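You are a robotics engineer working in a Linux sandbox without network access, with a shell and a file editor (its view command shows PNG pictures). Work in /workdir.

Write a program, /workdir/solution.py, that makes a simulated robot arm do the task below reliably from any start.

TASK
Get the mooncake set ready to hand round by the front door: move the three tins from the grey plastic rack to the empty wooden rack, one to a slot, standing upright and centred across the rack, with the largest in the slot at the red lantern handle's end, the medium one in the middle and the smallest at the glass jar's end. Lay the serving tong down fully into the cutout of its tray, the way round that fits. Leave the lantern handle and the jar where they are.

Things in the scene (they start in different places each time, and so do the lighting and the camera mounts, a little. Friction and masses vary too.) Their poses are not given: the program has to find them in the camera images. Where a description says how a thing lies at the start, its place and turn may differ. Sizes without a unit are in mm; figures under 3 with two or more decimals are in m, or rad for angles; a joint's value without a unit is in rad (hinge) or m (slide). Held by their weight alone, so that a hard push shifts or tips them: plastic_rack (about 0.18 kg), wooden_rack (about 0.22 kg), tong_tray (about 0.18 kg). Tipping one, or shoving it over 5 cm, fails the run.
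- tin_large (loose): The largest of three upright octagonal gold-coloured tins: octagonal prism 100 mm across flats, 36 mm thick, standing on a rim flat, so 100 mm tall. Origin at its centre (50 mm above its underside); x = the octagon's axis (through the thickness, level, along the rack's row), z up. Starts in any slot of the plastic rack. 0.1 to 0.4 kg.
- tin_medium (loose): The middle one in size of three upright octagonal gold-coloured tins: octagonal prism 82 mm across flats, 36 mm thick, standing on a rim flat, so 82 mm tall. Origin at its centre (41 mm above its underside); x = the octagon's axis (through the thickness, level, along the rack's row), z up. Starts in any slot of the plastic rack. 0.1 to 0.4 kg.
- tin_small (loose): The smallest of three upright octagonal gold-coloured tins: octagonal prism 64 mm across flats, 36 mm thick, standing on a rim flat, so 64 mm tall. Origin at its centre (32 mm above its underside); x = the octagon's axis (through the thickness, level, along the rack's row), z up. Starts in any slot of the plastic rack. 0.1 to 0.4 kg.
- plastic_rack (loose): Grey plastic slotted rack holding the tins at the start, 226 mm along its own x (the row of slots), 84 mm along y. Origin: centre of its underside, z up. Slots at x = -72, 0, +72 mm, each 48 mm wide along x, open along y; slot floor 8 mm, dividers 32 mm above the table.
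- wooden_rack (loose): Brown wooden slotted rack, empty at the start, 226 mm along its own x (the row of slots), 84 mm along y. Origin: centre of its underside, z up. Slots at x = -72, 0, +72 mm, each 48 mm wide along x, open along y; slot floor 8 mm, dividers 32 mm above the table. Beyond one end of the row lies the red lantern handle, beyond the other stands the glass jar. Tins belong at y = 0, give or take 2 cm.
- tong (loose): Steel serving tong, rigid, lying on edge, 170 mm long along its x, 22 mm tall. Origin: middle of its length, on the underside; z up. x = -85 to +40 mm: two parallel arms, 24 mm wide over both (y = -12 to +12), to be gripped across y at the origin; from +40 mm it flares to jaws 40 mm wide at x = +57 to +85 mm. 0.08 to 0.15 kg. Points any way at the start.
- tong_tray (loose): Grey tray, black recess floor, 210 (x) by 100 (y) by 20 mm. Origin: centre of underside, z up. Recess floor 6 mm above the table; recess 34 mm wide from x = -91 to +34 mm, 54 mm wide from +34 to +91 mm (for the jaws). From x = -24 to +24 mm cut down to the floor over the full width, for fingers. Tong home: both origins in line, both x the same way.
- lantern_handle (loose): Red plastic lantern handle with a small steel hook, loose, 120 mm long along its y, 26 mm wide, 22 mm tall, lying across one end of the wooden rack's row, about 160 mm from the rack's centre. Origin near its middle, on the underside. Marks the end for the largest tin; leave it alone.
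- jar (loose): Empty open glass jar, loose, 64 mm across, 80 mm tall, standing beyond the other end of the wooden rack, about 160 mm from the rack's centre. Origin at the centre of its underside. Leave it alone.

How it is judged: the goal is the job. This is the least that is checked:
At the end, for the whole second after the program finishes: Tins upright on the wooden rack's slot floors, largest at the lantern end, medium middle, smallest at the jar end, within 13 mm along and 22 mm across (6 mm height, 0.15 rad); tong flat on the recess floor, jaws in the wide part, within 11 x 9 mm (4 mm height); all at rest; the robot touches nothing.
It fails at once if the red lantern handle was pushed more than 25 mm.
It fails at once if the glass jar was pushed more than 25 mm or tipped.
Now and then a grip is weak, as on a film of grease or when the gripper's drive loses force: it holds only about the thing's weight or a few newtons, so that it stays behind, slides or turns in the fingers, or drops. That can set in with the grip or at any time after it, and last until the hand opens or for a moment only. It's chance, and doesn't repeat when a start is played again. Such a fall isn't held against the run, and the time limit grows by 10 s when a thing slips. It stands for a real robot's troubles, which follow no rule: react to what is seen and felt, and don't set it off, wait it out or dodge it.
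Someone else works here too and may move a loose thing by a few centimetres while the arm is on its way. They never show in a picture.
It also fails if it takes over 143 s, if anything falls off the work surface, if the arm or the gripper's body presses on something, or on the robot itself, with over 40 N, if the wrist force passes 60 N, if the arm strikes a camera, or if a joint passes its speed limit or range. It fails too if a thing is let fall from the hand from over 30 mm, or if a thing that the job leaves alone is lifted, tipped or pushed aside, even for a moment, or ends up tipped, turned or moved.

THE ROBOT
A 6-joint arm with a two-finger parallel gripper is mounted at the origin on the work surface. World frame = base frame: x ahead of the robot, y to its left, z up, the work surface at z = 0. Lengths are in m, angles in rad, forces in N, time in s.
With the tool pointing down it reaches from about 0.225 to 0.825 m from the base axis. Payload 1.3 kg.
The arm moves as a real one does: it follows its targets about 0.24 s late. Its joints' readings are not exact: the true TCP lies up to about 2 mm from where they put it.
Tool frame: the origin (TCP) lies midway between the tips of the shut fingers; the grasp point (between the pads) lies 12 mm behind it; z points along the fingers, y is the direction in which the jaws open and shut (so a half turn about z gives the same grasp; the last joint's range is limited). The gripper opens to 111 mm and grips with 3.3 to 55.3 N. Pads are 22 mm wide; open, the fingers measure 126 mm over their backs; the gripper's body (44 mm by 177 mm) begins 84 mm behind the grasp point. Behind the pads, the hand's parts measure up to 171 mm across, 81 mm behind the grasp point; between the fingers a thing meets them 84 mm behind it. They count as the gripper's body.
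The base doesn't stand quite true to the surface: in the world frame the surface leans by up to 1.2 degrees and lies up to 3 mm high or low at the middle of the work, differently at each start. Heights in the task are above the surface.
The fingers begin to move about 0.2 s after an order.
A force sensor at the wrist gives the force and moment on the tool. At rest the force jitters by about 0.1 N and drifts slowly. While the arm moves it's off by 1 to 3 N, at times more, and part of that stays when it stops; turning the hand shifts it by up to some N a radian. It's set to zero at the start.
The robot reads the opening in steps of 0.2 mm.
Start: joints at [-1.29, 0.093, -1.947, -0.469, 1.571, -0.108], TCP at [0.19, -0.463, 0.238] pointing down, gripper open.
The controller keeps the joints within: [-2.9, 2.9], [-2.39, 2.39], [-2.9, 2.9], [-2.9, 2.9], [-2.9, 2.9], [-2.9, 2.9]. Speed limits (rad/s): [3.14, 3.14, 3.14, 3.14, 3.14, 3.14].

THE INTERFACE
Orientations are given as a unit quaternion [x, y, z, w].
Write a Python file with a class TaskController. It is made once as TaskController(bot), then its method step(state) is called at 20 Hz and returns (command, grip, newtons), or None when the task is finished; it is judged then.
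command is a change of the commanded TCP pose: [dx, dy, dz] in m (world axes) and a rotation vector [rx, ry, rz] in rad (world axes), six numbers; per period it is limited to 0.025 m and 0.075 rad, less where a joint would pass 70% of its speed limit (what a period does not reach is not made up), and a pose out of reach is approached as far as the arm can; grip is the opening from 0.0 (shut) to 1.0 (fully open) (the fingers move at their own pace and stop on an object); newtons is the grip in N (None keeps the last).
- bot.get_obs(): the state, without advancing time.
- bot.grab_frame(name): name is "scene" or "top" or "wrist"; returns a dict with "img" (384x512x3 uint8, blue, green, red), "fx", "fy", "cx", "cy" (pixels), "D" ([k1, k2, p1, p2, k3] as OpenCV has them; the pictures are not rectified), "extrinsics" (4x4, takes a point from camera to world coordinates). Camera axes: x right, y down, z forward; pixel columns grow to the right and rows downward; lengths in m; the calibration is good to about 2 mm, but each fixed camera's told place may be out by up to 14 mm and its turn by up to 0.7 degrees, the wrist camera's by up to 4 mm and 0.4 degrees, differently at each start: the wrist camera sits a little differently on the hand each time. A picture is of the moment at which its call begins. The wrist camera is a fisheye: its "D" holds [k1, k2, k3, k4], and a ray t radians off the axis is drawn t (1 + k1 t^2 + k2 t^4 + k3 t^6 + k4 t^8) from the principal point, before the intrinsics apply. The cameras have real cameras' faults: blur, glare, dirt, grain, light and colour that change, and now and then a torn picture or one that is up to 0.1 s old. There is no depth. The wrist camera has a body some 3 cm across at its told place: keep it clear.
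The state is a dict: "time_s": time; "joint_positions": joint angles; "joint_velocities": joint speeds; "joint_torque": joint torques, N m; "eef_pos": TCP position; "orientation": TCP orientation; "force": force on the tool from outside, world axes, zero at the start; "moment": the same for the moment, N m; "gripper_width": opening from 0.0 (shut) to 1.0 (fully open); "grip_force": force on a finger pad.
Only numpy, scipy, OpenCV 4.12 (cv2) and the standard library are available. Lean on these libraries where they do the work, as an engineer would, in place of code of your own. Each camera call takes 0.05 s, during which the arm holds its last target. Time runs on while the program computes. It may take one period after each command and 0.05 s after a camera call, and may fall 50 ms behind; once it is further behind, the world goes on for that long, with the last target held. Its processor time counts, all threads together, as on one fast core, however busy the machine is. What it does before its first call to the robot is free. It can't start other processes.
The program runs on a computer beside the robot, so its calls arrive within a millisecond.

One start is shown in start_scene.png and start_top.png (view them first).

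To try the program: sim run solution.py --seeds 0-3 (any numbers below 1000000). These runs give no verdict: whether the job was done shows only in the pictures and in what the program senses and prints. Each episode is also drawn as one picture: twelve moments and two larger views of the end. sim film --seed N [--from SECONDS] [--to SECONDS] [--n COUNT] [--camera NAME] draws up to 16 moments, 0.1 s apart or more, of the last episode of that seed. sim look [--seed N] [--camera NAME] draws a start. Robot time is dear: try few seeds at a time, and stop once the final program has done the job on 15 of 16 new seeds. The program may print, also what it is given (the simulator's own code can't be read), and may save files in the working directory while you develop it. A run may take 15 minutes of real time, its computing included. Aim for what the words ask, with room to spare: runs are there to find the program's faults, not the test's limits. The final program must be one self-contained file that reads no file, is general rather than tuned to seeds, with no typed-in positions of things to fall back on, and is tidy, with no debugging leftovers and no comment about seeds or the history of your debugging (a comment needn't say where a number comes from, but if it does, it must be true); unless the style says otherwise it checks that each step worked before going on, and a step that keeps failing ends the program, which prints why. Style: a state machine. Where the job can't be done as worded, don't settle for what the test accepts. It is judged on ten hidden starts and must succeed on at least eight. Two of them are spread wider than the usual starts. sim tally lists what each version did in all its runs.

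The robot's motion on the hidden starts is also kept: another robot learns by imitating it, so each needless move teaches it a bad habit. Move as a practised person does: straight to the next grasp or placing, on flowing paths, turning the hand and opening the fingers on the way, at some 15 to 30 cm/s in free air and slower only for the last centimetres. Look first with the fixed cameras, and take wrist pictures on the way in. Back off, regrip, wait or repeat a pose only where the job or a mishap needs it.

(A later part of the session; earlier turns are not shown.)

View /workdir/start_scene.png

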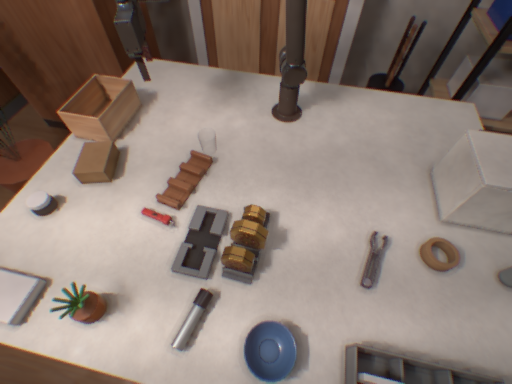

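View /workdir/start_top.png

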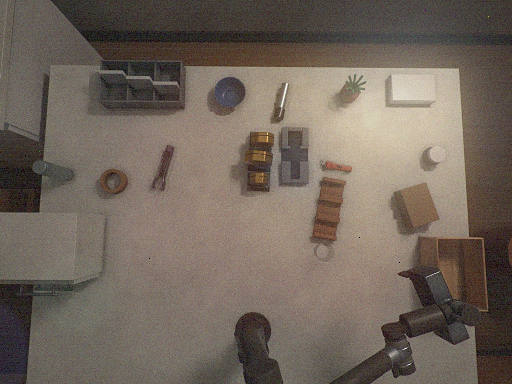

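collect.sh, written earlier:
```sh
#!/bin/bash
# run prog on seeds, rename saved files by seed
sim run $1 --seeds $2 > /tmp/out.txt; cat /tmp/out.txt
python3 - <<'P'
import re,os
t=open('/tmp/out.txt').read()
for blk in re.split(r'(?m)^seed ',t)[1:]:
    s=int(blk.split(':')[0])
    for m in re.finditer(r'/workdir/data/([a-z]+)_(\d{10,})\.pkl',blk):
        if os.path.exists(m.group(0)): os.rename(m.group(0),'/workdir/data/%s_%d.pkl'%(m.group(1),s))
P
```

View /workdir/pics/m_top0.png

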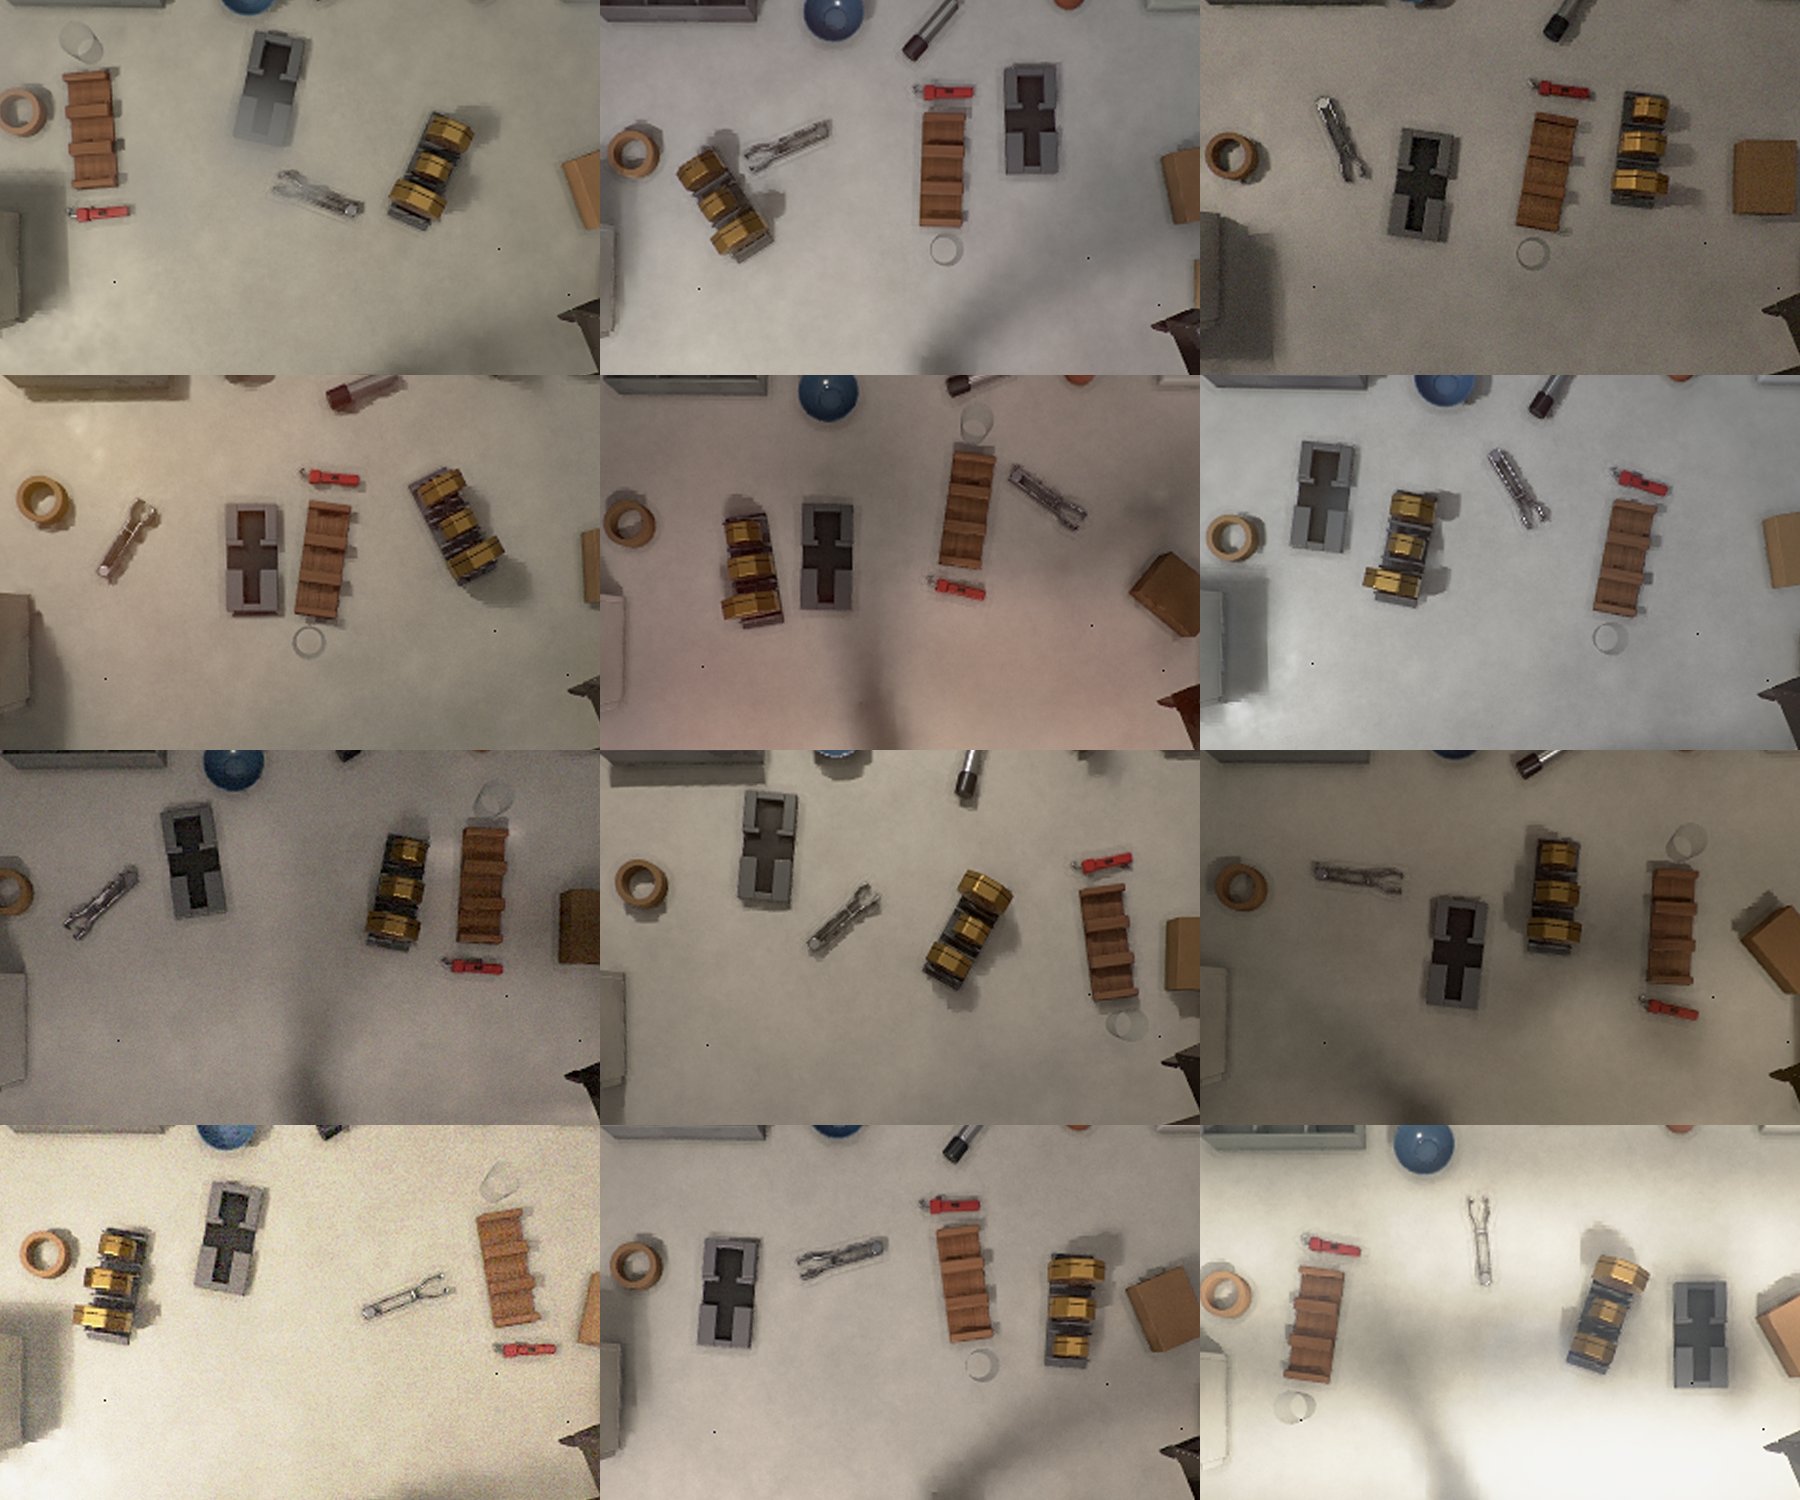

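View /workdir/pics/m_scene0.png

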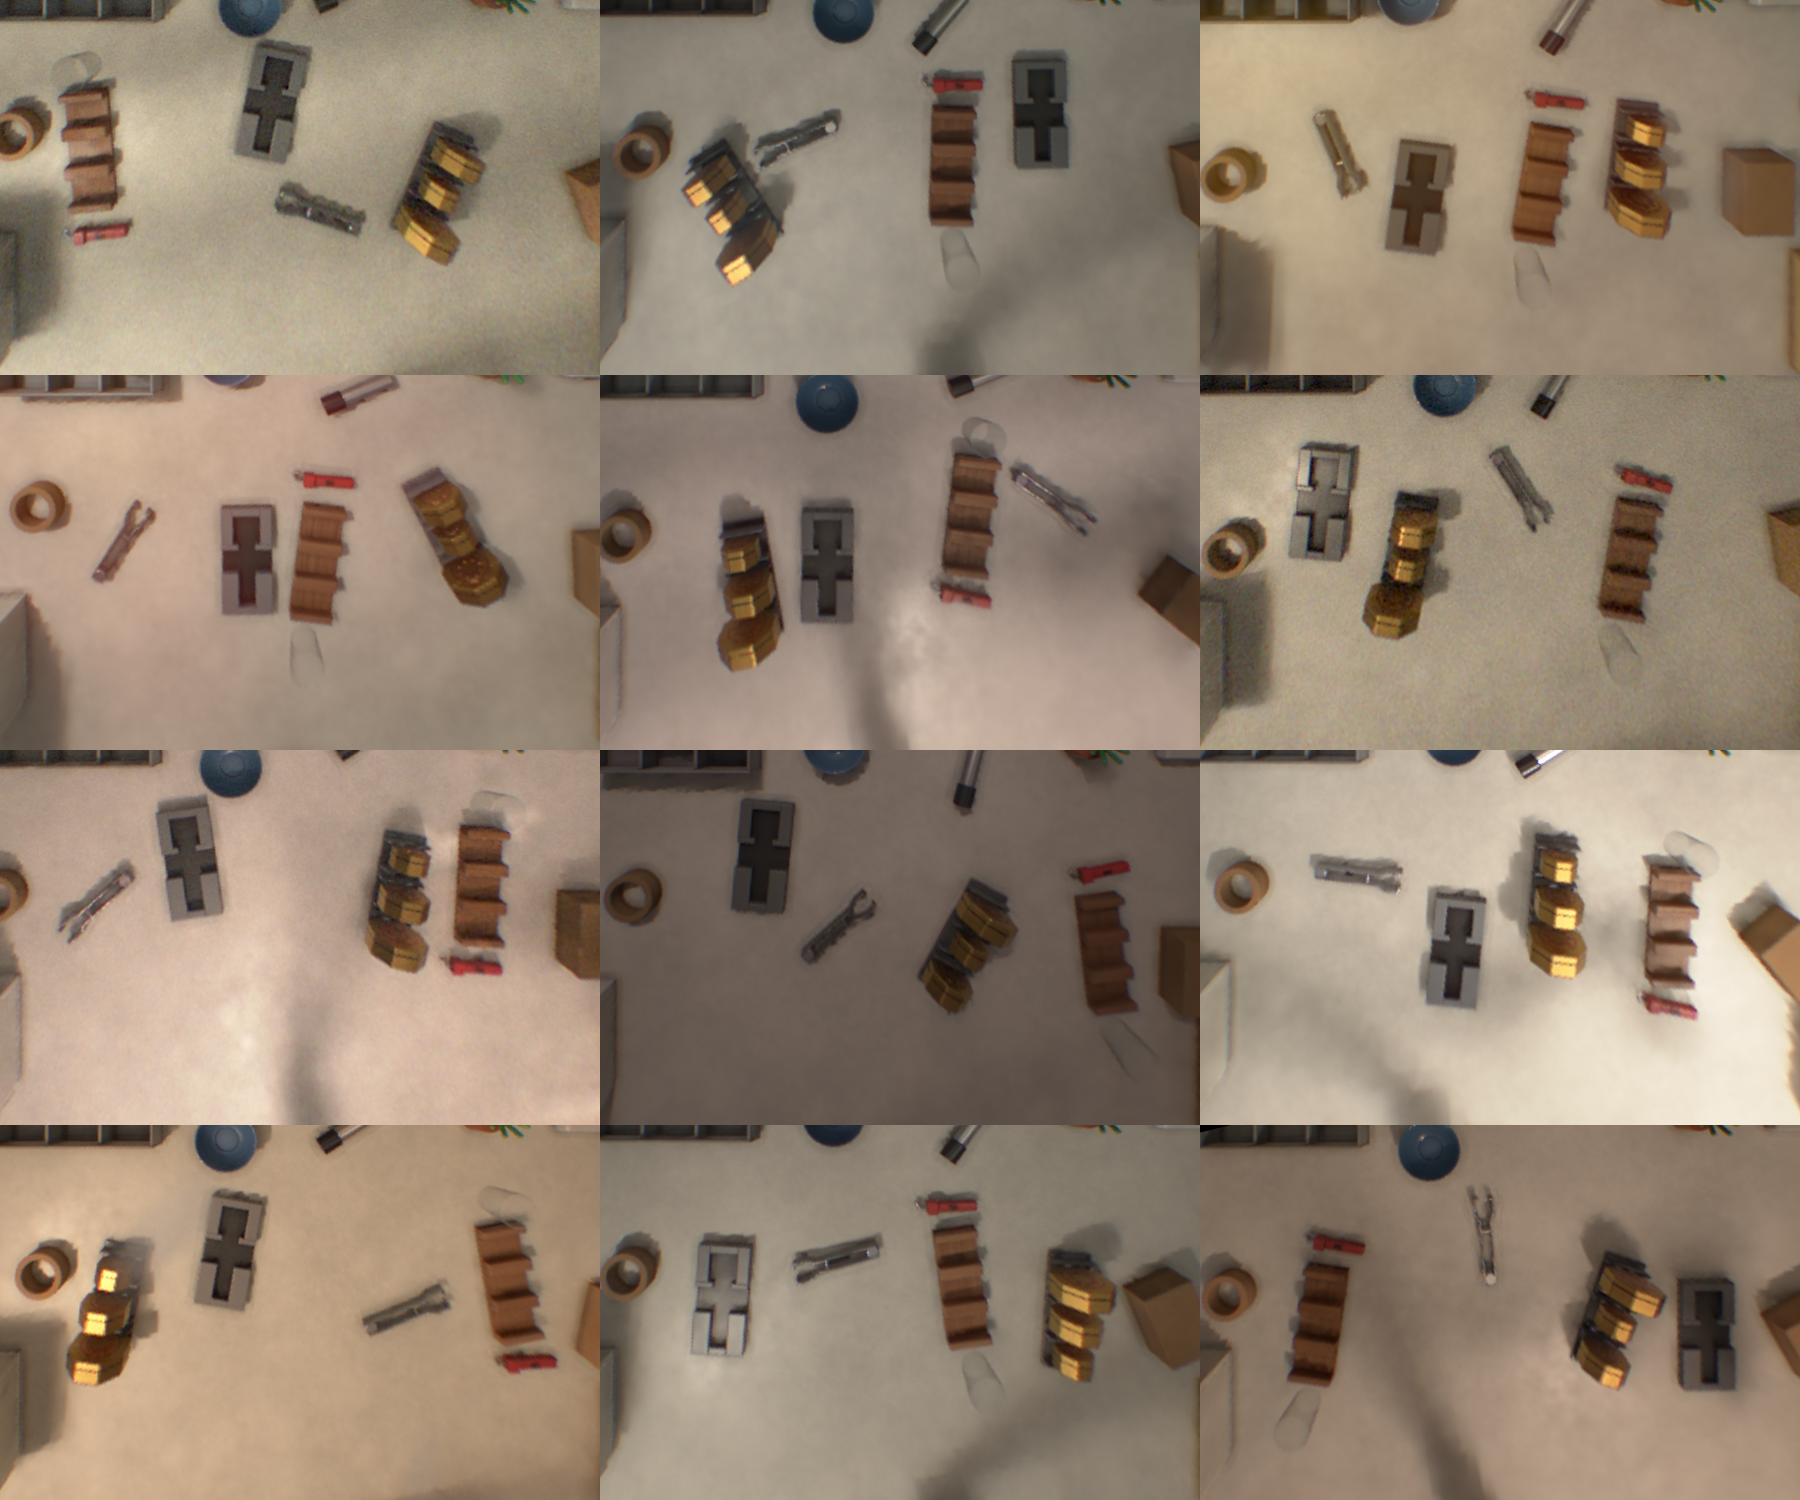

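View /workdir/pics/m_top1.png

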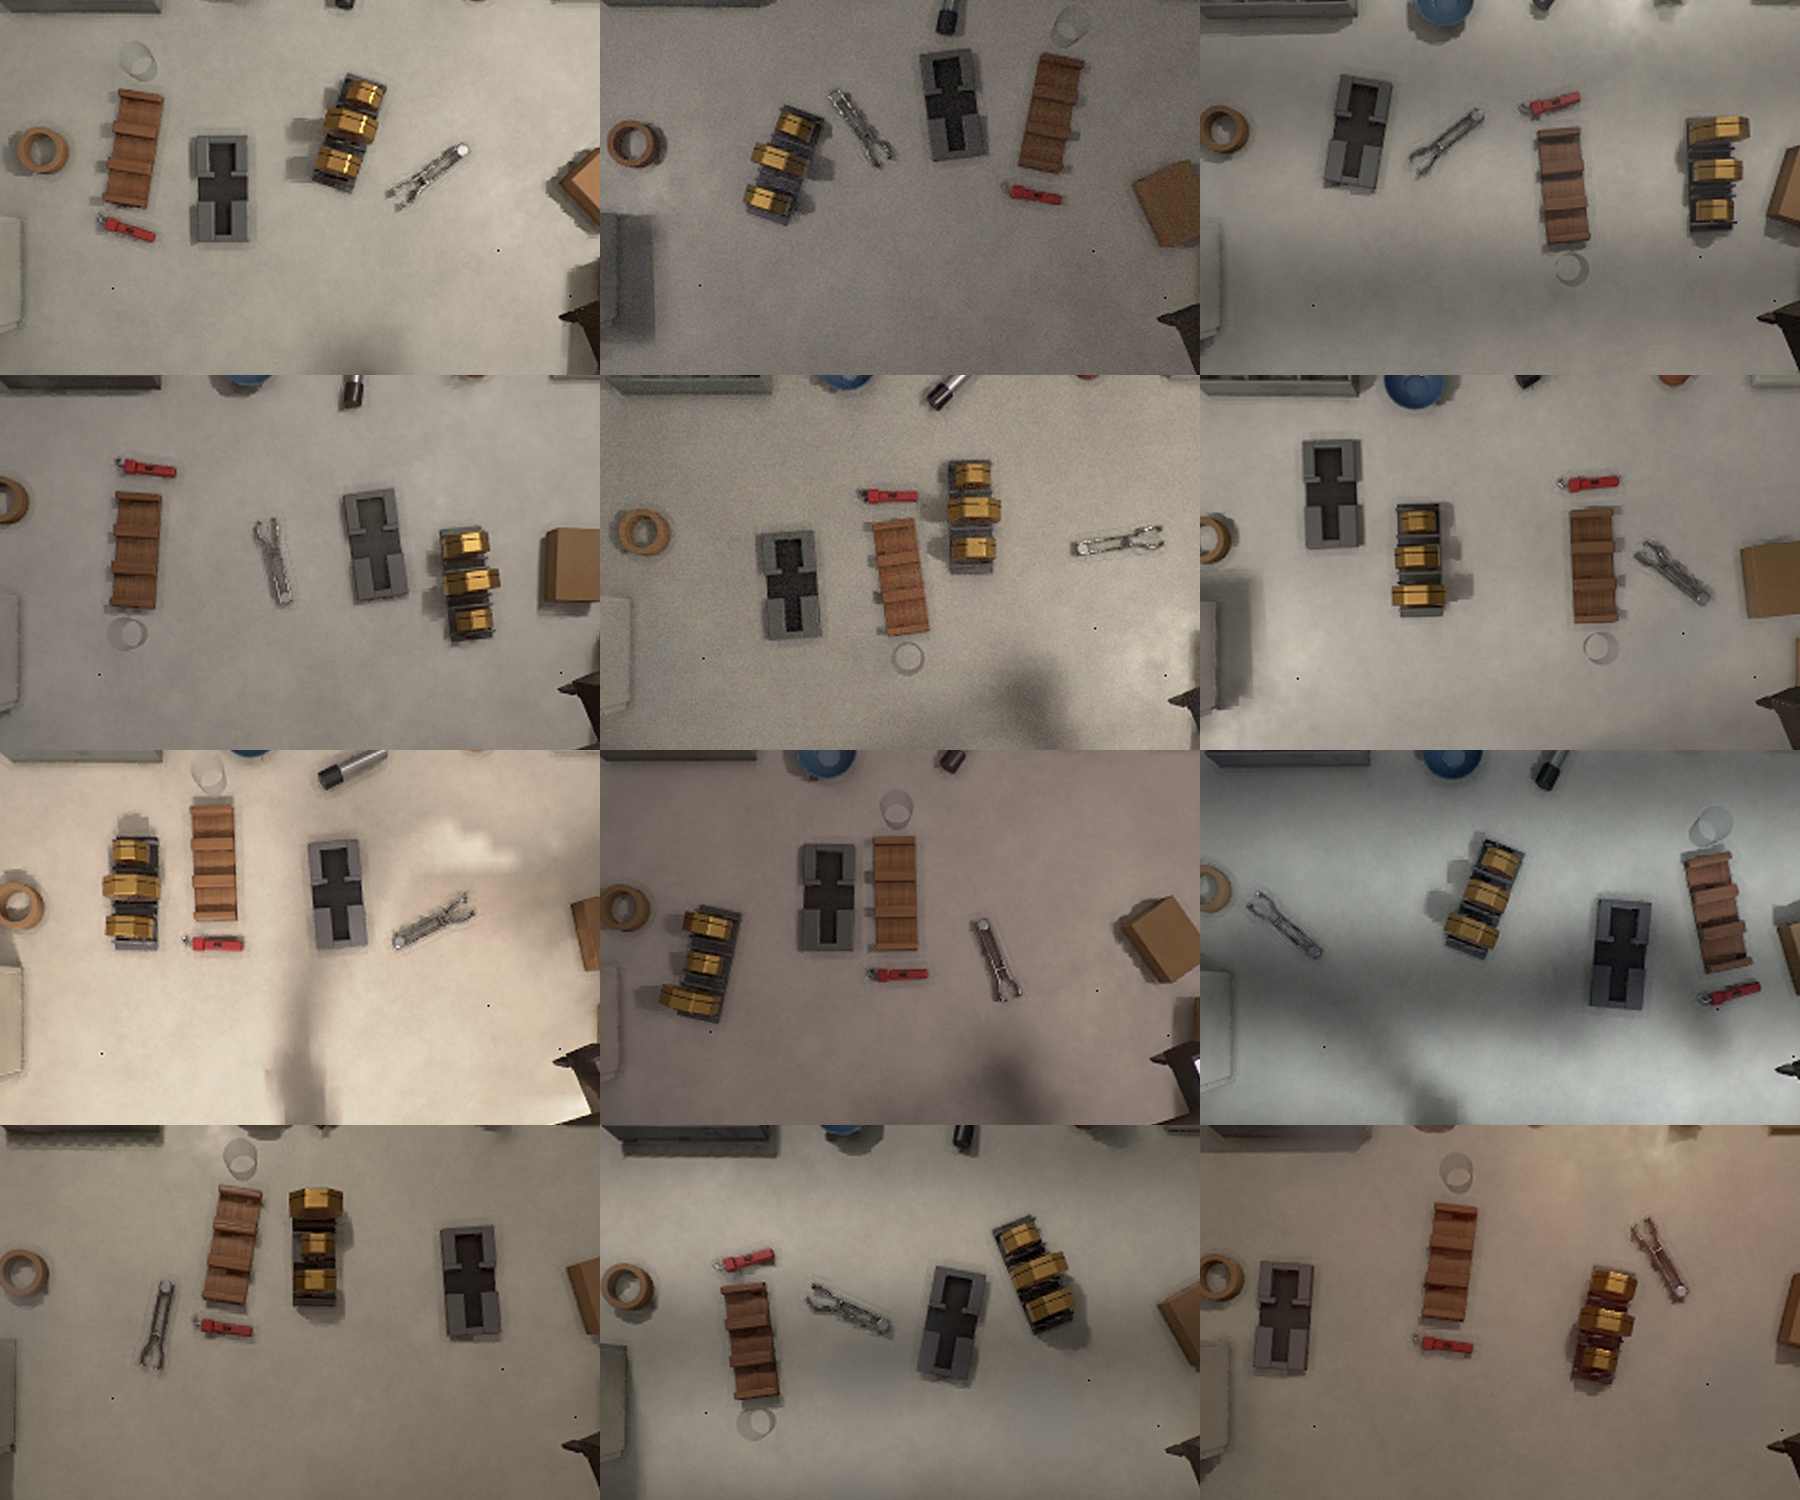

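```bash
cd /workdir; cat > dev/survey.py <<'E'
import pickle, time, numpy as np
from scipy.spatial.transform import Rotation as Ro
def R(yaw,tilt=0,roll=0): return Ro.from_euler('z',yaw)*Ro.from_euler('y',tilt)*Ro.from_euler('x',np.pi+roll)
# seed 1 only: development survey
W=[((0.62,-0.26,0.14),0,0,0,1),((0.62,-0.26,0.07),0,0,0,.4),((0.51,-0.085,0.16),-1.6,0,0,.5),((0.51,-0.085,0.08),-1.6,0,0,.33),
((0.56,0.225,0.16),-1.2,0,0,.5),((0.56,0.225,0.06),-1.2,0,0,0.2),((0.44,0.35,0.21),-1.05,0,0,.5),((0.44,0.35,0.14),-1.05,0,0,0),
((0.4,0.1,0.22),0,0.7,0,1),((0.4,0.1,0.22),0,-0.5,0.5,1)]
class TaskController:
    def __init__(s, bot): s.bot=bot; s.i=0; s.log=[]; s.fr=[]; s.p=None; s.w=0
    def step(s, st):
        if s.p is None: s.p=st['eef_pos'].copy(); s.R=Ro.from_quat(st['orientation'])
        if s.i==len(W):
            name='/workdir/data/survey_%d.pkl'%time.time_ns()
            pickle.dump((s.log,s.fr),open(name,'wb')); print(name); return None
        g,yaw,t,r,grip=W[s.i]
        d=np.array(g)-s.p; n=np.linalg.norm(d); d*=min(1,0.0125/max(n,1e-9))
        rv=(R(yaw,t,r)*s.R.inv()).as_rotvec(); a=np.linalg.norm(rv); rv*=min(1,0.05/max(a,1e-9))
        s.p=s.p+d; s.R=Ro.from_rotvec(rv)*s.R
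        s.log.append((st,s.p.copy(),s.R.as_quat(),grip))
        if n<1e-6 and a<1e-6:
            s.w+=1
            if s.w>14:
                s.fr.append((st,s.bot.grab_frame('wrist'))); s.i+=1; s.w=0
        return np.r_[d,rv],grip,20
E
dev/collect.sh dev/survey.py 1
python3 - <<'E'
import pickle,numpy as np,cv2
log,fr=pickle.load(open('data/survey_1.pkl','rb'))
ims=[cv2.resize(f['img'],None,fx=1.7,fy=1.7,interpolation=cv2.INTER_CUBIC) for s,f in fr]
cv2.imwrite('pics/a.png',np.vstack([np.hstack(ims[i:i+2]) for i in (0,2)]))
cv2.imwrite('pics/b.png',np.vstack([np.hstack(ims[i:i+2]) for i in (4,6)]))
E
```

View /workdir/pics/a.png

View /workdir/pics/b.png

```text
seed 1: ran (19.05 s)
  peaks (forces smoothed over 0.04 s; joint_speed as a share of its limit): {'wrist_N': 2.56, 'joint_speed': 0.56}
  printed:
    /workdir/data/survey_1799217128977842356.pkl
seed 1 drawn, picture: /workdir/pics/film_25_1.png
1 run
Traceback (most recent call last):
  File "<stdin>", line 4, in <module>
ValueError: invalid literal for int() with base 10: '1 drawn, picture'
```

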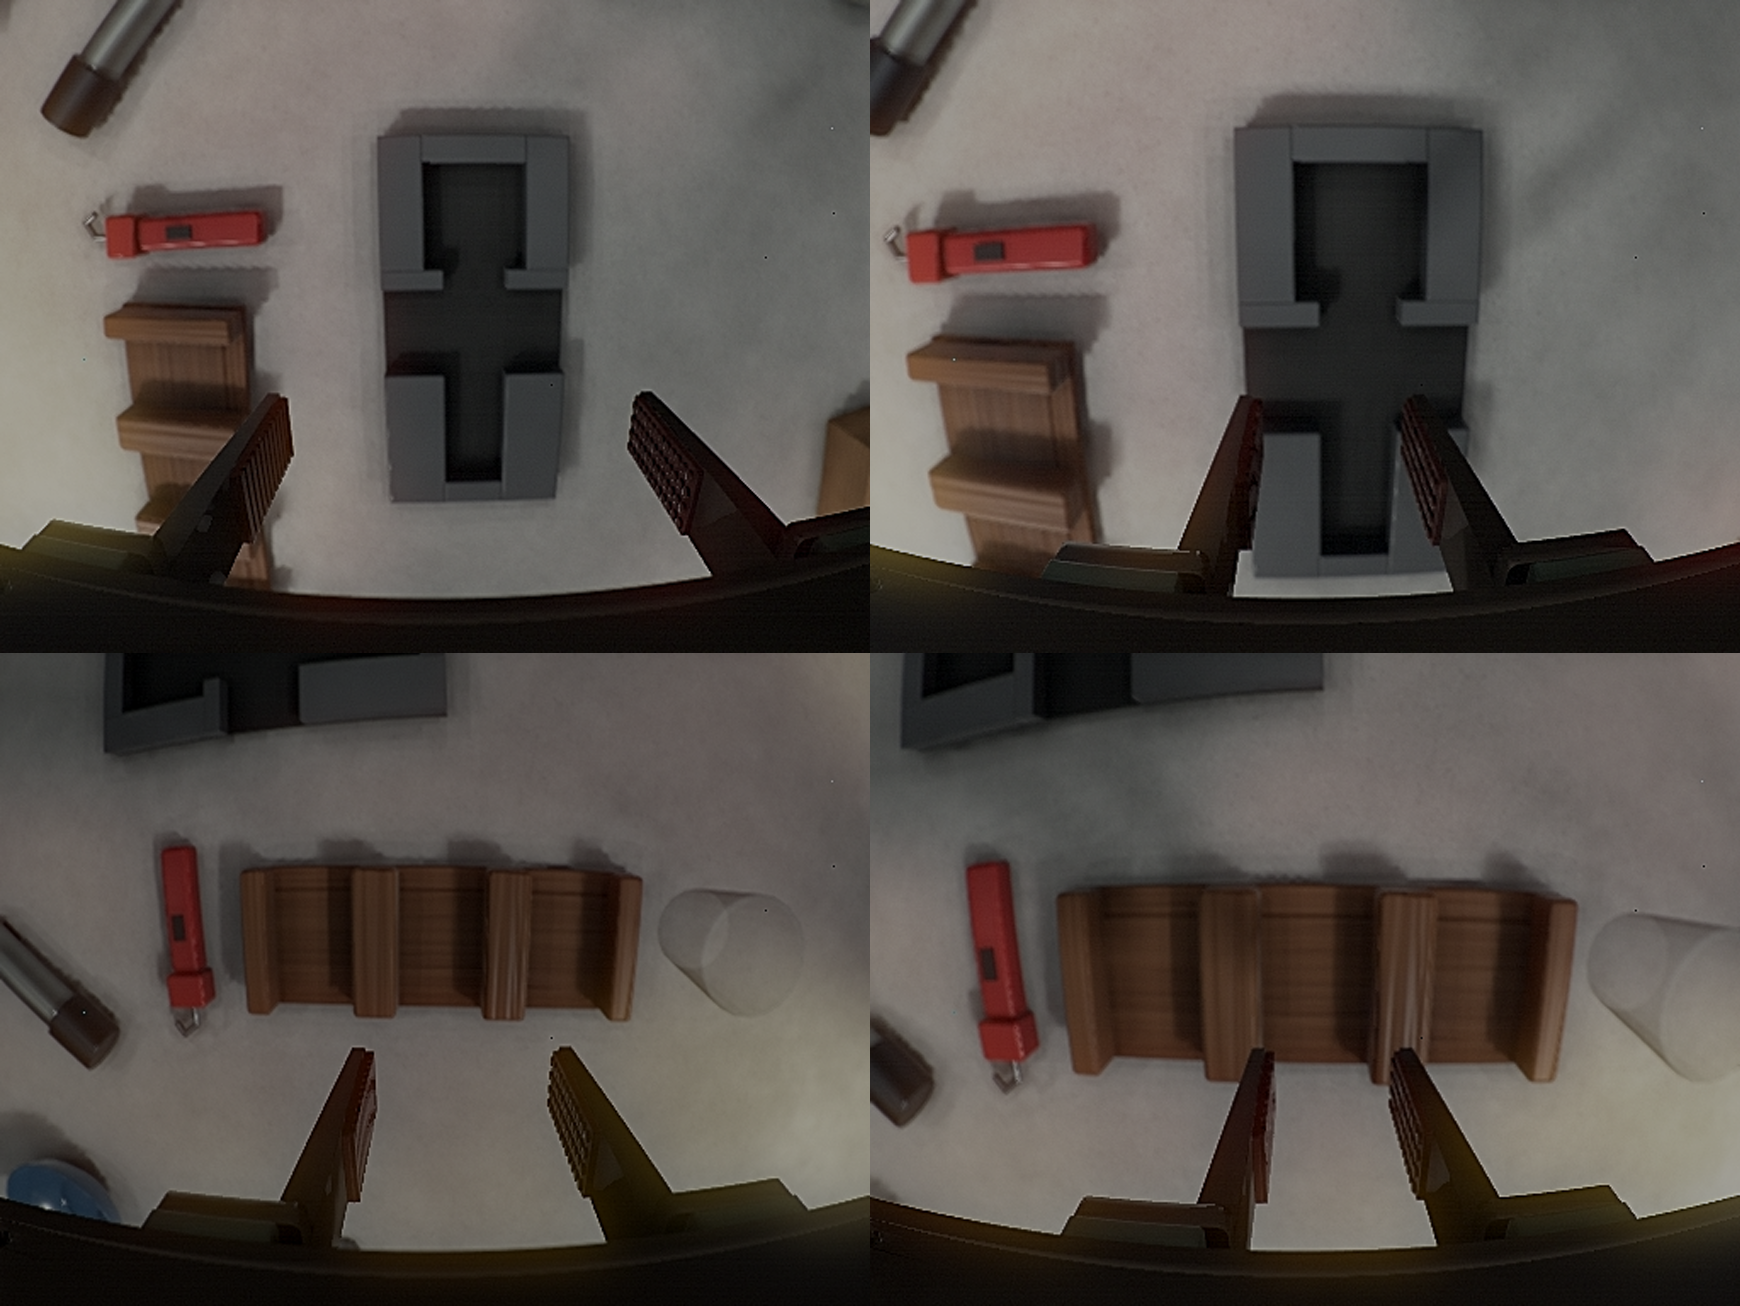

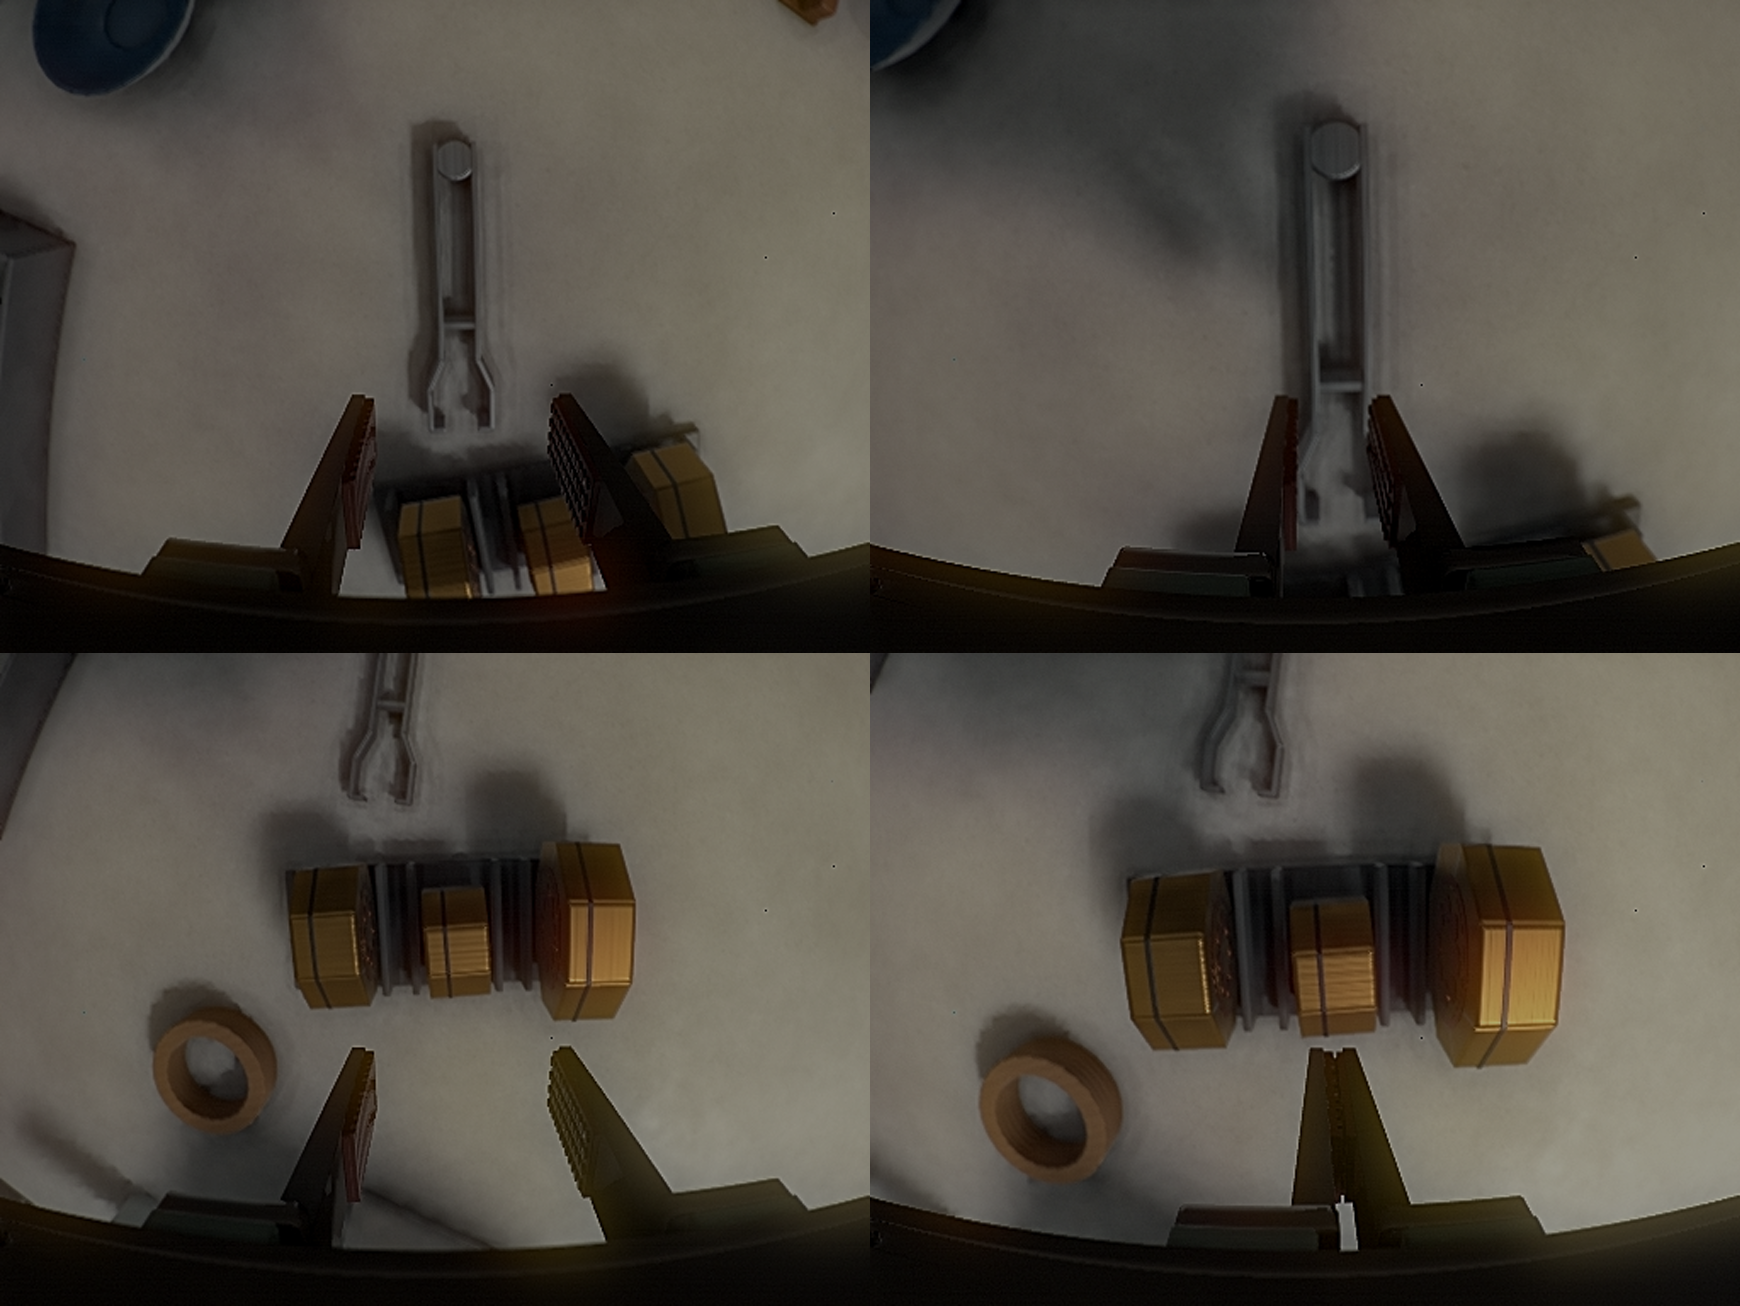

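```bash
cd /workdir; sed -i 's/    s=int(blk.split(.:.)\[0\])/    s=int(re.match(r"\\d+",blk).group(0))/' dev/collect.sh; python3 - <<'E'
import pickle,numpy as np
from scipy.spatial.transform import Rotation as Ro
from scipy.optimize import least_squares
np.set_printoptions(precision=4,suppress=True,linewidth=160)
log,fr=pickle.load(open('data/survey_1.pkl','rb'))
def rel(st,f):
    T=np.eye(4);T[:3,:3]=Ro.from_quat(st['orientation']).as_matrix();T[:3,3]=st['eef_pos']
    M=np.linalg.inv(T)@f['extrinsics']; return np.r_[M[:3,3],Ro.from_matrix(M[:3,:3]).as_euler('ZXY')]
for st,f in fr: print(rel(st,f),st['force'],st['moment'],st['gripper_width'],st['grip_force'])
for s in range(6):
    d=pickle.load(open(f'data/start_{s}.pkl','rb')); print(s,rel(d['state'],d['wrist'][0]))
for st,p,q,g in log[:85]: print('%.2f'%st['time_s'],p,st['eef_pos'],st['force'].round(1),round(st['gripper_width'],3),g)
# kinematics
Q=np.array([l[0]['joint_positions'] for l in log]);P=np.array([l[0]['eef_pos'] for l in log]);O=Ro.from_quat([l[0]['orientation'] for l in log])
print(Q[[60,150,250,290,-1]])
import itertools
for sg in itertools.product([1,-1],repeat=3):
  for a4,a5 in itertools.product('xyz',repeat=2):
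    for s5,s6 in itertools.product([1,-1],repeat=2):
      for a6 in 'xyz':
        Rr=Ro.from_euler('z',Q[::10,0])*Ro.from_euler('y',sg[0]*Q[::10,1]+sg[1]*Q[::10,2])*Ro.from_euler(a4,sg[2]*Q[::10,3])*Ro.from_euler(a5,s5*Q[::10,4])*Ro.from_euler(a6,s6*Q[::10,5])
        E=Rr.inv()*O[::10]; e=(E*E.mean().inv()).magnitude().max()
        if e<0.1: print(sg,a4,a5,s5,a6,s6,e,E.mean().as_matrix())
E
```

```text
[ 0.0794 -0.0114 -0.1669  1.5711 -0.2788 -0.0003] [0.7897 2.4316 0.1693] [0.0283 0.0109 0.0423] 1.000269978401728 0.0
[ 0.0794 -0.0114 -0.1669  1.5711 -0.2788 -0.0003] [ 1.0493  2.6581 -0.0565] [0.0317 0.0202 0.0535] 0.40010799136069114 0.0
[ 0.0794 -0.0114 -0.1669  1.5711 -0.2788 -0.0003] [-0.9263  0.0666  0.0866] [ 0.0252  0.0106 -0.0129] 0.500134989200864 0.0
[ 0.0794 -0.0114 -0.1669  1.5711 -0.2788 -0.0003] [-0.9874 -0.3971  0.2477] [ 0.0134  0.0178 -0.011 ] 0.3293196544276458 0.0
[ 0.0794 -0.0114 -0.1669  1.5711 -0.2788 -0.0003] [-0.0671  0.0491  0.0383] [ 0.0208  0.0172 -0.0058] 0.500134989200864 0.0
[ 0.0794 -0.0114 -0.1669  1.5711 -0.2788 -0.0003] [0.1883 0.1909 0.1788] [0.0164 0.0133 0.0042] 0.20005399568034557 0.0
[ 0.0794 -0.0114 -0.1669  1.5711 -0.2788 -0.0003] [0.299  0.1576 0.1496] [0.0091 0.0134 0.0088] 0.500134989200864 0.0
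[ 0.0794 -0.0114 -0.1669  1.5711 -0.2788 -0.0003] [0.2837 0.4454 0.3462] [0.0129 0.013  0.0095] 0.0046166306695464366 0.0
[ 0.0794 -0.0114 -0.1669  1.5711 -0.2788 -0.0003] [ 1.4572  2.4497 -1.8558] [ 0.0549 -0.3827  0.0287] 1.000269978401728 0.0
[ 0.0794 -0.0114 -0.1669  1.5711 -0.2788 -0.0003] [-0.2901  1.4896  0.8583] [-0.2918  0.2682  0.0332] 1.000269978401728 0.0
0 [ 0.0792 -0.0115 -0.1649  1.5707 -0.2836 -0.0011]
1 [ 0.0794 -0.0114 -0.1669  1.571  -0.2788 -0.0003]
2 [ 0.0794 -0.0114 -0.1666  1.5709 -0.2795 -0.0012]
3 [ 0.0794 -0.0114 -0.1669  1.5711 -0.2788 -0.0003]
4 [ 0.0795 -0.0114 -0.1672  1.571  -0.2781 -0.0006]
5 [ 0.0794 -0.0114 -0.1669  1.5711 -0.2788 -0.0003]
0.00 [ 0.1961 -0.4541  0.2314] [ 0.1849 -0.4592  0.2338] [0. 0. 0.] 1.0 1
0.05 [ 0.2072 -0.449   0.229 ] [ 0.185  -0.4592  0.2338] [ 0.1  0.  -0. ] 1.0 1
0.10 [ 0.2184 -0.4439  0.2266] [ 0.185  -0.4592  0.2338] [-0.4 -0.1  0. ] 1.0 1
0.15 [ 0.2296 -0.4388  0.2242] [ 0.1868 -0.4587  0.2339] [-1.6  0.3 -0.2] 1.0 1
0.20 [ 0.2407 -0.4337  0.2218] [ 0.1929 -0.4578  0.2349] [-0.4 -0.1  0.1] 1.0 1
0.25 [ 0.2519 -0.4286  0.2194] [ 0.2004 -0.4561  0.2359] [ 0.3 -0.1  0.1] 1.0 1
0.30 [ 0.263  -0.4235  0.217 ] [ 0.2088 -0.4526  0.2354] [-0.2  0.   0.4] 1.0 1
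0.35 [ 0.2742 -0.4184  0.2146] [ 0.218  -0.4483  0.2344] [-0.4  0.4  0.5] 1.0 1
0.40 [ 0.2853 -0.4133  0.2122] [ 0.228  -0.4442  0.2331] [0.3 0.  1.1] 1.0 1
0.45 [ 0.2965 -0.4081  0.2098] [ 0.2383 -0.4396  0.231 ] [-0.2  0.4  0.2] 1.0 1
0.50 [ 0.3076 -0.403   0.2074] [ 0.2489 -0.4348  0.2288] [0.2 1.3 0.6] 1.0 1
0.55 [ 0.3188 -0.3979  0.2049] [ 0.2597 -0.43    0.2266] [0.7 1.6 0.6] 1.0 1
0.60 [ 0.3299 -0.3928  0.2025] [ 0.2706 -0.4251  0.2243] [0.5 1.  0. ] 1.0 1
0.65 [ 0.3411 -0.3877  0.2001] [ 0.2816 -0.4202  0.2219] [ 0.6  0.8 -0.6] 1.0 1
0.70 [ 0.3522 -0.3826  0.1977] [ 0.2924 -0.4149  0.2191] [ 0.8  0.7 -0.6] 1.0 1
0.75 [ 0.3634 -0.3775  0.1953] [ 0.3031 -0.4092  0.2158] [ 0.9  1.3 -1.1] 1.0 1
0.80 [ 0.3745 -0.3724  0.1929] [ 0.3136 -0.4033  0.2123] [0.5 0.6 0.3] 1.0 1
0.85 [ 0.3857 -0.3673  0.1905] [ 0.3239 -0.3972  0.2084] [ 0.1  1.  -0.5] 1.0 1
0.90 [ 0.3968 -0.3622  0.1881] [ 0.3346 -0.3917  0.2053] [ 0.6  1.7 -0.3] 1.0 1
0.95 [ 0.408  -0.3571  0.1857] [ 0.3457 -0.3868  0.2031] [0.9 1.5 0. ] 1.0 1
1.00 [ 0.4191 -0.352   0.1833] [ 0.3568 -0.382   0.2009] [0.8 1.1 0.8] 1.0 1
1.05 [ 0.4303 -0.3469  0.1809] [ 0.3679 -0.377   0.1985] [0.1 1.4 0.7] 1.0 1
1.10 [ 0.4415 -0.3418  0.1785] [ 0.3789 -0.372   0.1961] [ 0.   1.7 -0.1] 1.0 1
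1.15 [ 0.4526 -0.3366  0.1761] [ 0.39   -0.367   0.1938] [-0.   1.4 -0.9] 1.0 1
1.20 [ 0.4638 -0.3315  0.1737] [ 0.4011 -0.3621  0.1914] [ 0.8  1.9 -0.3] 1.0 1
1.25 [ 0.4749 -0.3264  0.1713] [ 0.4122 -0.3571  0.1891] [0.8 2.1 0.2] 1.0 1
1.30 [ 0.4861 -0.3213  0.1689] [ 0.4233 -0.3522  0.1867] [0.4 2.1 1.1] 1.0 1
1.35 [ 0.4972 -0.3162  0.1665] [ 0.4343 -0.3472  0.1844] [0.7 2.2 0.4] 1.0 1
1.40 [ 0.5084 -0.3111  0.1641] [ 0.4455 -0.3422  0.182 ] [ 1.2  2.5 -0.2] 1.0 1
1.45 [ 0.5195 -0.306   0.1617] [ 0.4566 -0.3373  0.1796] [ 1.6  2.8 -0.3] 1.0 1
1.50 [ 0.5307 -0.3009  0.1593] [ 0.4677 -0.3323  0.1773] [ 0.7  2.3 -0.1] 1.0 1
1.55 [ 0.5418 -0.2958  0.1569] [ 0.4788 -0.3273  0.1749] [0.7 2.8 0.2] 1.0 1
1.60 [ 0.553  -0.2907  0.1544] [ 0.49   -0.3223  0.1726] [ 0.3  3.3 -0.7] 1.0 1
1.65 [ 0.5641 -0.2856  0.152 ] [ 0.5012 -0.3174  0.1702] [ 0.3  3.2 -0.2] 1.0 1
1.70 [ 0.5753 -0.2805  0.1496] [ 0.5125 -0.3125  0.168 ] [ 0.2  2.1 -0.2] 1.0 1
1.75 [ 0.5864 -0.2754  0.1472] [ 0.524  -0.3077  0.1659] [ 0.4  2.6 -0.3] 1.0 1
1.80 [ 0.5976 -0.2703  0.1448] [ 0.5355 -0.3029  0.1639] [0.3 2.9 0.8] 1.0 1
1.85 [ 0.6087 -0.2652  0.1424] [ 0.5468 -0.2979  0.1616] [1.1 2.7 1.4] 1.0 1
1.90 [ 0.6199 -0.26    0.14  ] [ 0.5579 -0.2928  0.1591] [1.  2.6 0.7] 1.0 1
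1.95 [ 0.62 -0.26  0.14] [ 0.5691 -0.2878  0.1567] [ 1.4  2.9 -0.3] 1.0 1
2.00 [ 0.62 -0.26  0.14] [ 0.5803 -0.2827  0.1543] [ 0.8  2.5 -0.2] 1.0 1
2.05 [ 0.62 -0.26  0.14] [ 0.5911 -0.2775  0.152 ] [1.3 2.4 0.1] 1.0 1
2.10 [ 0.62 -0.26  0.14] [ 0.6002 -0.272   0.1498] [ 1.3  2.5 -0.2] 1.0 1
2.15 [ 0.62 -0.26  0.14] [ 0.6077 -0.2663  0.1483] [ 1.1  3.2 -0.4] 1.0 1
2.20 [ 0.62 -0.26  0.14] [ 0.6143 -0.2607  0.1473] [ 1.8  3.4 -0.7] 1.0 1
2.25 [ 0.62 -0.26  0.14] [ 0.6183 -0.2589  0.1468] [ 1.9  3.2 -0.2] 1.0 1
2.30 [ 0.62 -0.26  0.14] [ 0.6195 -0.2616  0.1464] [1.3 2.7 0.1] 1.0 1
2.35 [ 0.62 -0.26  0.14] [ 0.6202 -0.2638  0.1459] [1.  2.7 0.1] 1.0 1
2.40 [ 0.62 -0.26  0.14] [ 0.6204 -0.2661  0.1456] [1.  2.5 0.4] 1.0 1
2.45 [ 0.62 -0.26  0.14] [ 0.6205 -0.2678  0.1453] [0.9 2.6 0.1] 1.0 1
2.50 [ 0.62 -0.26  0.14] [ 0.6204 -0.2694  0.1451] [0.6 2.  0. ] 1.0 1
2.55 [ 0.62 -0.26  0.14] [ 0.6211 -0.2689  0.1449] [ 0.7  2.4 -0.1] 1.0 1
2.60 [ 0.62 -0.26  0.14] [ 0.6221 -0.2672  0.1448] [0.7 2.8 0. ] 1.0 1
2.65 [ 0.62 -0.26  0.14] [ 0.6229 -0.2659  0.1448] [0.9 2.7 0.2] 1.0 1
2.70 [ 0.62 -0.26  0.14] [ 0.6234 -0.2652  0.1447] [0.8 2.4 0.2] 1.0 1
2.80 [ 0.62   -0.26    0.1275] [ 0.6239 -0.2645  0.1447] [0.7 2.5 0.1] 1.0 0.4
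2.85 [ 0.62  -0.26   0.115] [ 0.6241 -0.2642  0.1446] [0.9 2.5 0.1] 1.0 0.4
2.90 [ 0.62   -0.26    0.1025] [ 0.6243 -0.264   0.1444] [0.5 2.5 0.5] 1.0 0.4
2.95 [ 0.62 -0.26  0.09] [ 0.6254 -0.2642  0.1429] [-0.1  2.5  0.6] 1.0 0.4
3.00 [ 0.62   -0.26    0.0775] [ 0.6275 -0.265   0.1397] [0.8 2.2 1.2] 1.0 0.4
3.05 [ 0.62 -0.26  0.07] [ 0.6283 -0.2655  0.1334] [0.9 1.8 1. ] 0.969 0.4
3.10 [ 0.62 -0.26  0.07] [ 0.6282 -0.2654  0.1237] [0.8 2.3 0.4] 0.911 0.4
3.15 [ 0.62 -0.26  0.07] [ 0.6278 -0.2652  0.1129] [1.1 2.5 0.4] 0.845 0.4
3.20 [ 0.62 -0.26  0.07] [ 0.6273 -0.2649  0.1025] [ 1.6  2.5 -1.1] 0.776 0.4
3.25 [ 0.62 -0.26  0.07] [ 0.6267 -0.2648  0.0941] [ 1.1  3.  -1.3] 0.705 0.4
3.30 [ 0.62 -0.26  0.07] [ 0.6265 -0.265   0.0884] [ 0.7  2.5 -0.6] 0.632 0.4
3.35 [ 0.62 -0.26  0.07] [ 0.6265 -0.265   0.0846] [ 0.4  2.1 -0.3] 0.562 0.4
3.40 [ 0.62 -0.26  0.07] [ 0.6264 -0.2645  0.0819] [1.  2.4 0.1] 0.489 0.4
3.45 [ 0.62 -0.26  0.07] [ 0.6261 -0.2645  0.0799] [0.8 2.7 0.2] 0.432 0.4
3.50 [ 0.62 -0.26  0.07] [ 0.6257 -0.2645  0.0784] [ 0.8  2.5 -0.2] 0.411 0.4
3.55 [ 0.62 -0.26  0.07] [ 0.6256 -0.2642  0.0775] [ 1.1  2.8 -0.1] 0.405 0.4
3.60 [ 0.62 -0.26  0.07] [ 0.6254 -0.264   0.0769] [ 1.1  2.7 -0.2] 0.402 0.4
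3.65 [ 0.62 -0.26  0.07] [ 0.6252 -0.2641  0.0763] [ 0.9  2.5 -0.2] 0.4 0.4
3.70 [ 0.62 -0.26  0.07] [ 0.625 -0.264  0.076] [ 0.9  2.4 -0.1] 0.4 0.4
3.75 [ 0.62 -0.26  0.07] [ 0.625  -0.2638  0.0757] [ 1.2  2.7 -0.1] 0.4 0.4
3.80 [ 0.62 -0.26  0.07] [ 0.6249 -0.2638  0.0754] [ 1.   2.7 -0.1] 0.4 0.4
3.90 [ 0.6139 -0.2503  0.075 ] [ 0.6248 -0.2637  0.0751] [0.7 2.7 0. ] 0.4 0.5
3.95 [ 0.6078 -0.2406  0.08  ] [ 0.6247 -0.2636  0.075 ] [ 0.8  2.5 -0.1] 0.4 0.5
4.00 [ 0.6017 -0.2309  0.085 ] [ 0.6245 -0.2633  0.0748] [1.1 2.2 0.4] 0.4 0.5
4.05 [ 0.5956 -0.2212  0.09  ] [ 0.6227 -0.2613  0.073 ] [2.1 1.8 0.6] 0.4 0.5
4.10 [ 0.5895 -0.2115  0.095 ] [ 0.6181 -0.2563  0.0708] [ 0.6  1.8 -1.4] 0.4 0.5
4.15 [ 0.5834 -0.2018  0.0999] [ 0.6143 -0.25    0.0722] [ 1.2  1.6 -0.7] 0.431 0.5
4.20 [ 0.5773 -0.1921  0.1049] [ 0.6108 -0.2431  0.0764] [ 1.1  1.5 -0.1] 0.474 0.5
4.25 [ 0.5712 -0.1824  0.1099] [ 0.6066 -0.2353  0.0812] [ 1.2  1.1 -0.2] 0.491 0.5
4.30 [ 0.5651 -0.1727  0.1149] [ 0.6015 -0.2268  0.0858] [ 1.8  1.9 -0.2] 0.497 0.5
[[-0.4821  0.6137 -1.5494 -0.6161  1.5816 -0.4867]
 [-0.246   0.4109 -2.1116 -0.9518  1.5501  1.2937]
 [ 0.5736  0.3052 -1.8581 -0.6112  1.5534  1.6192]
 [ 0.0797  0.2169 -1.7071  0.2331  1.6434  0.2011]
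 [-0.2124 -0.0661 -2.6272 -1.3927  2.1681 -0.2192]]
(1, -1, 1) y z 1 y -1 5.147892387644517e-16 [[ 0. -1. -0.]
 [-0.  0. -1.]
 [ 1.  0. -0.]]
```

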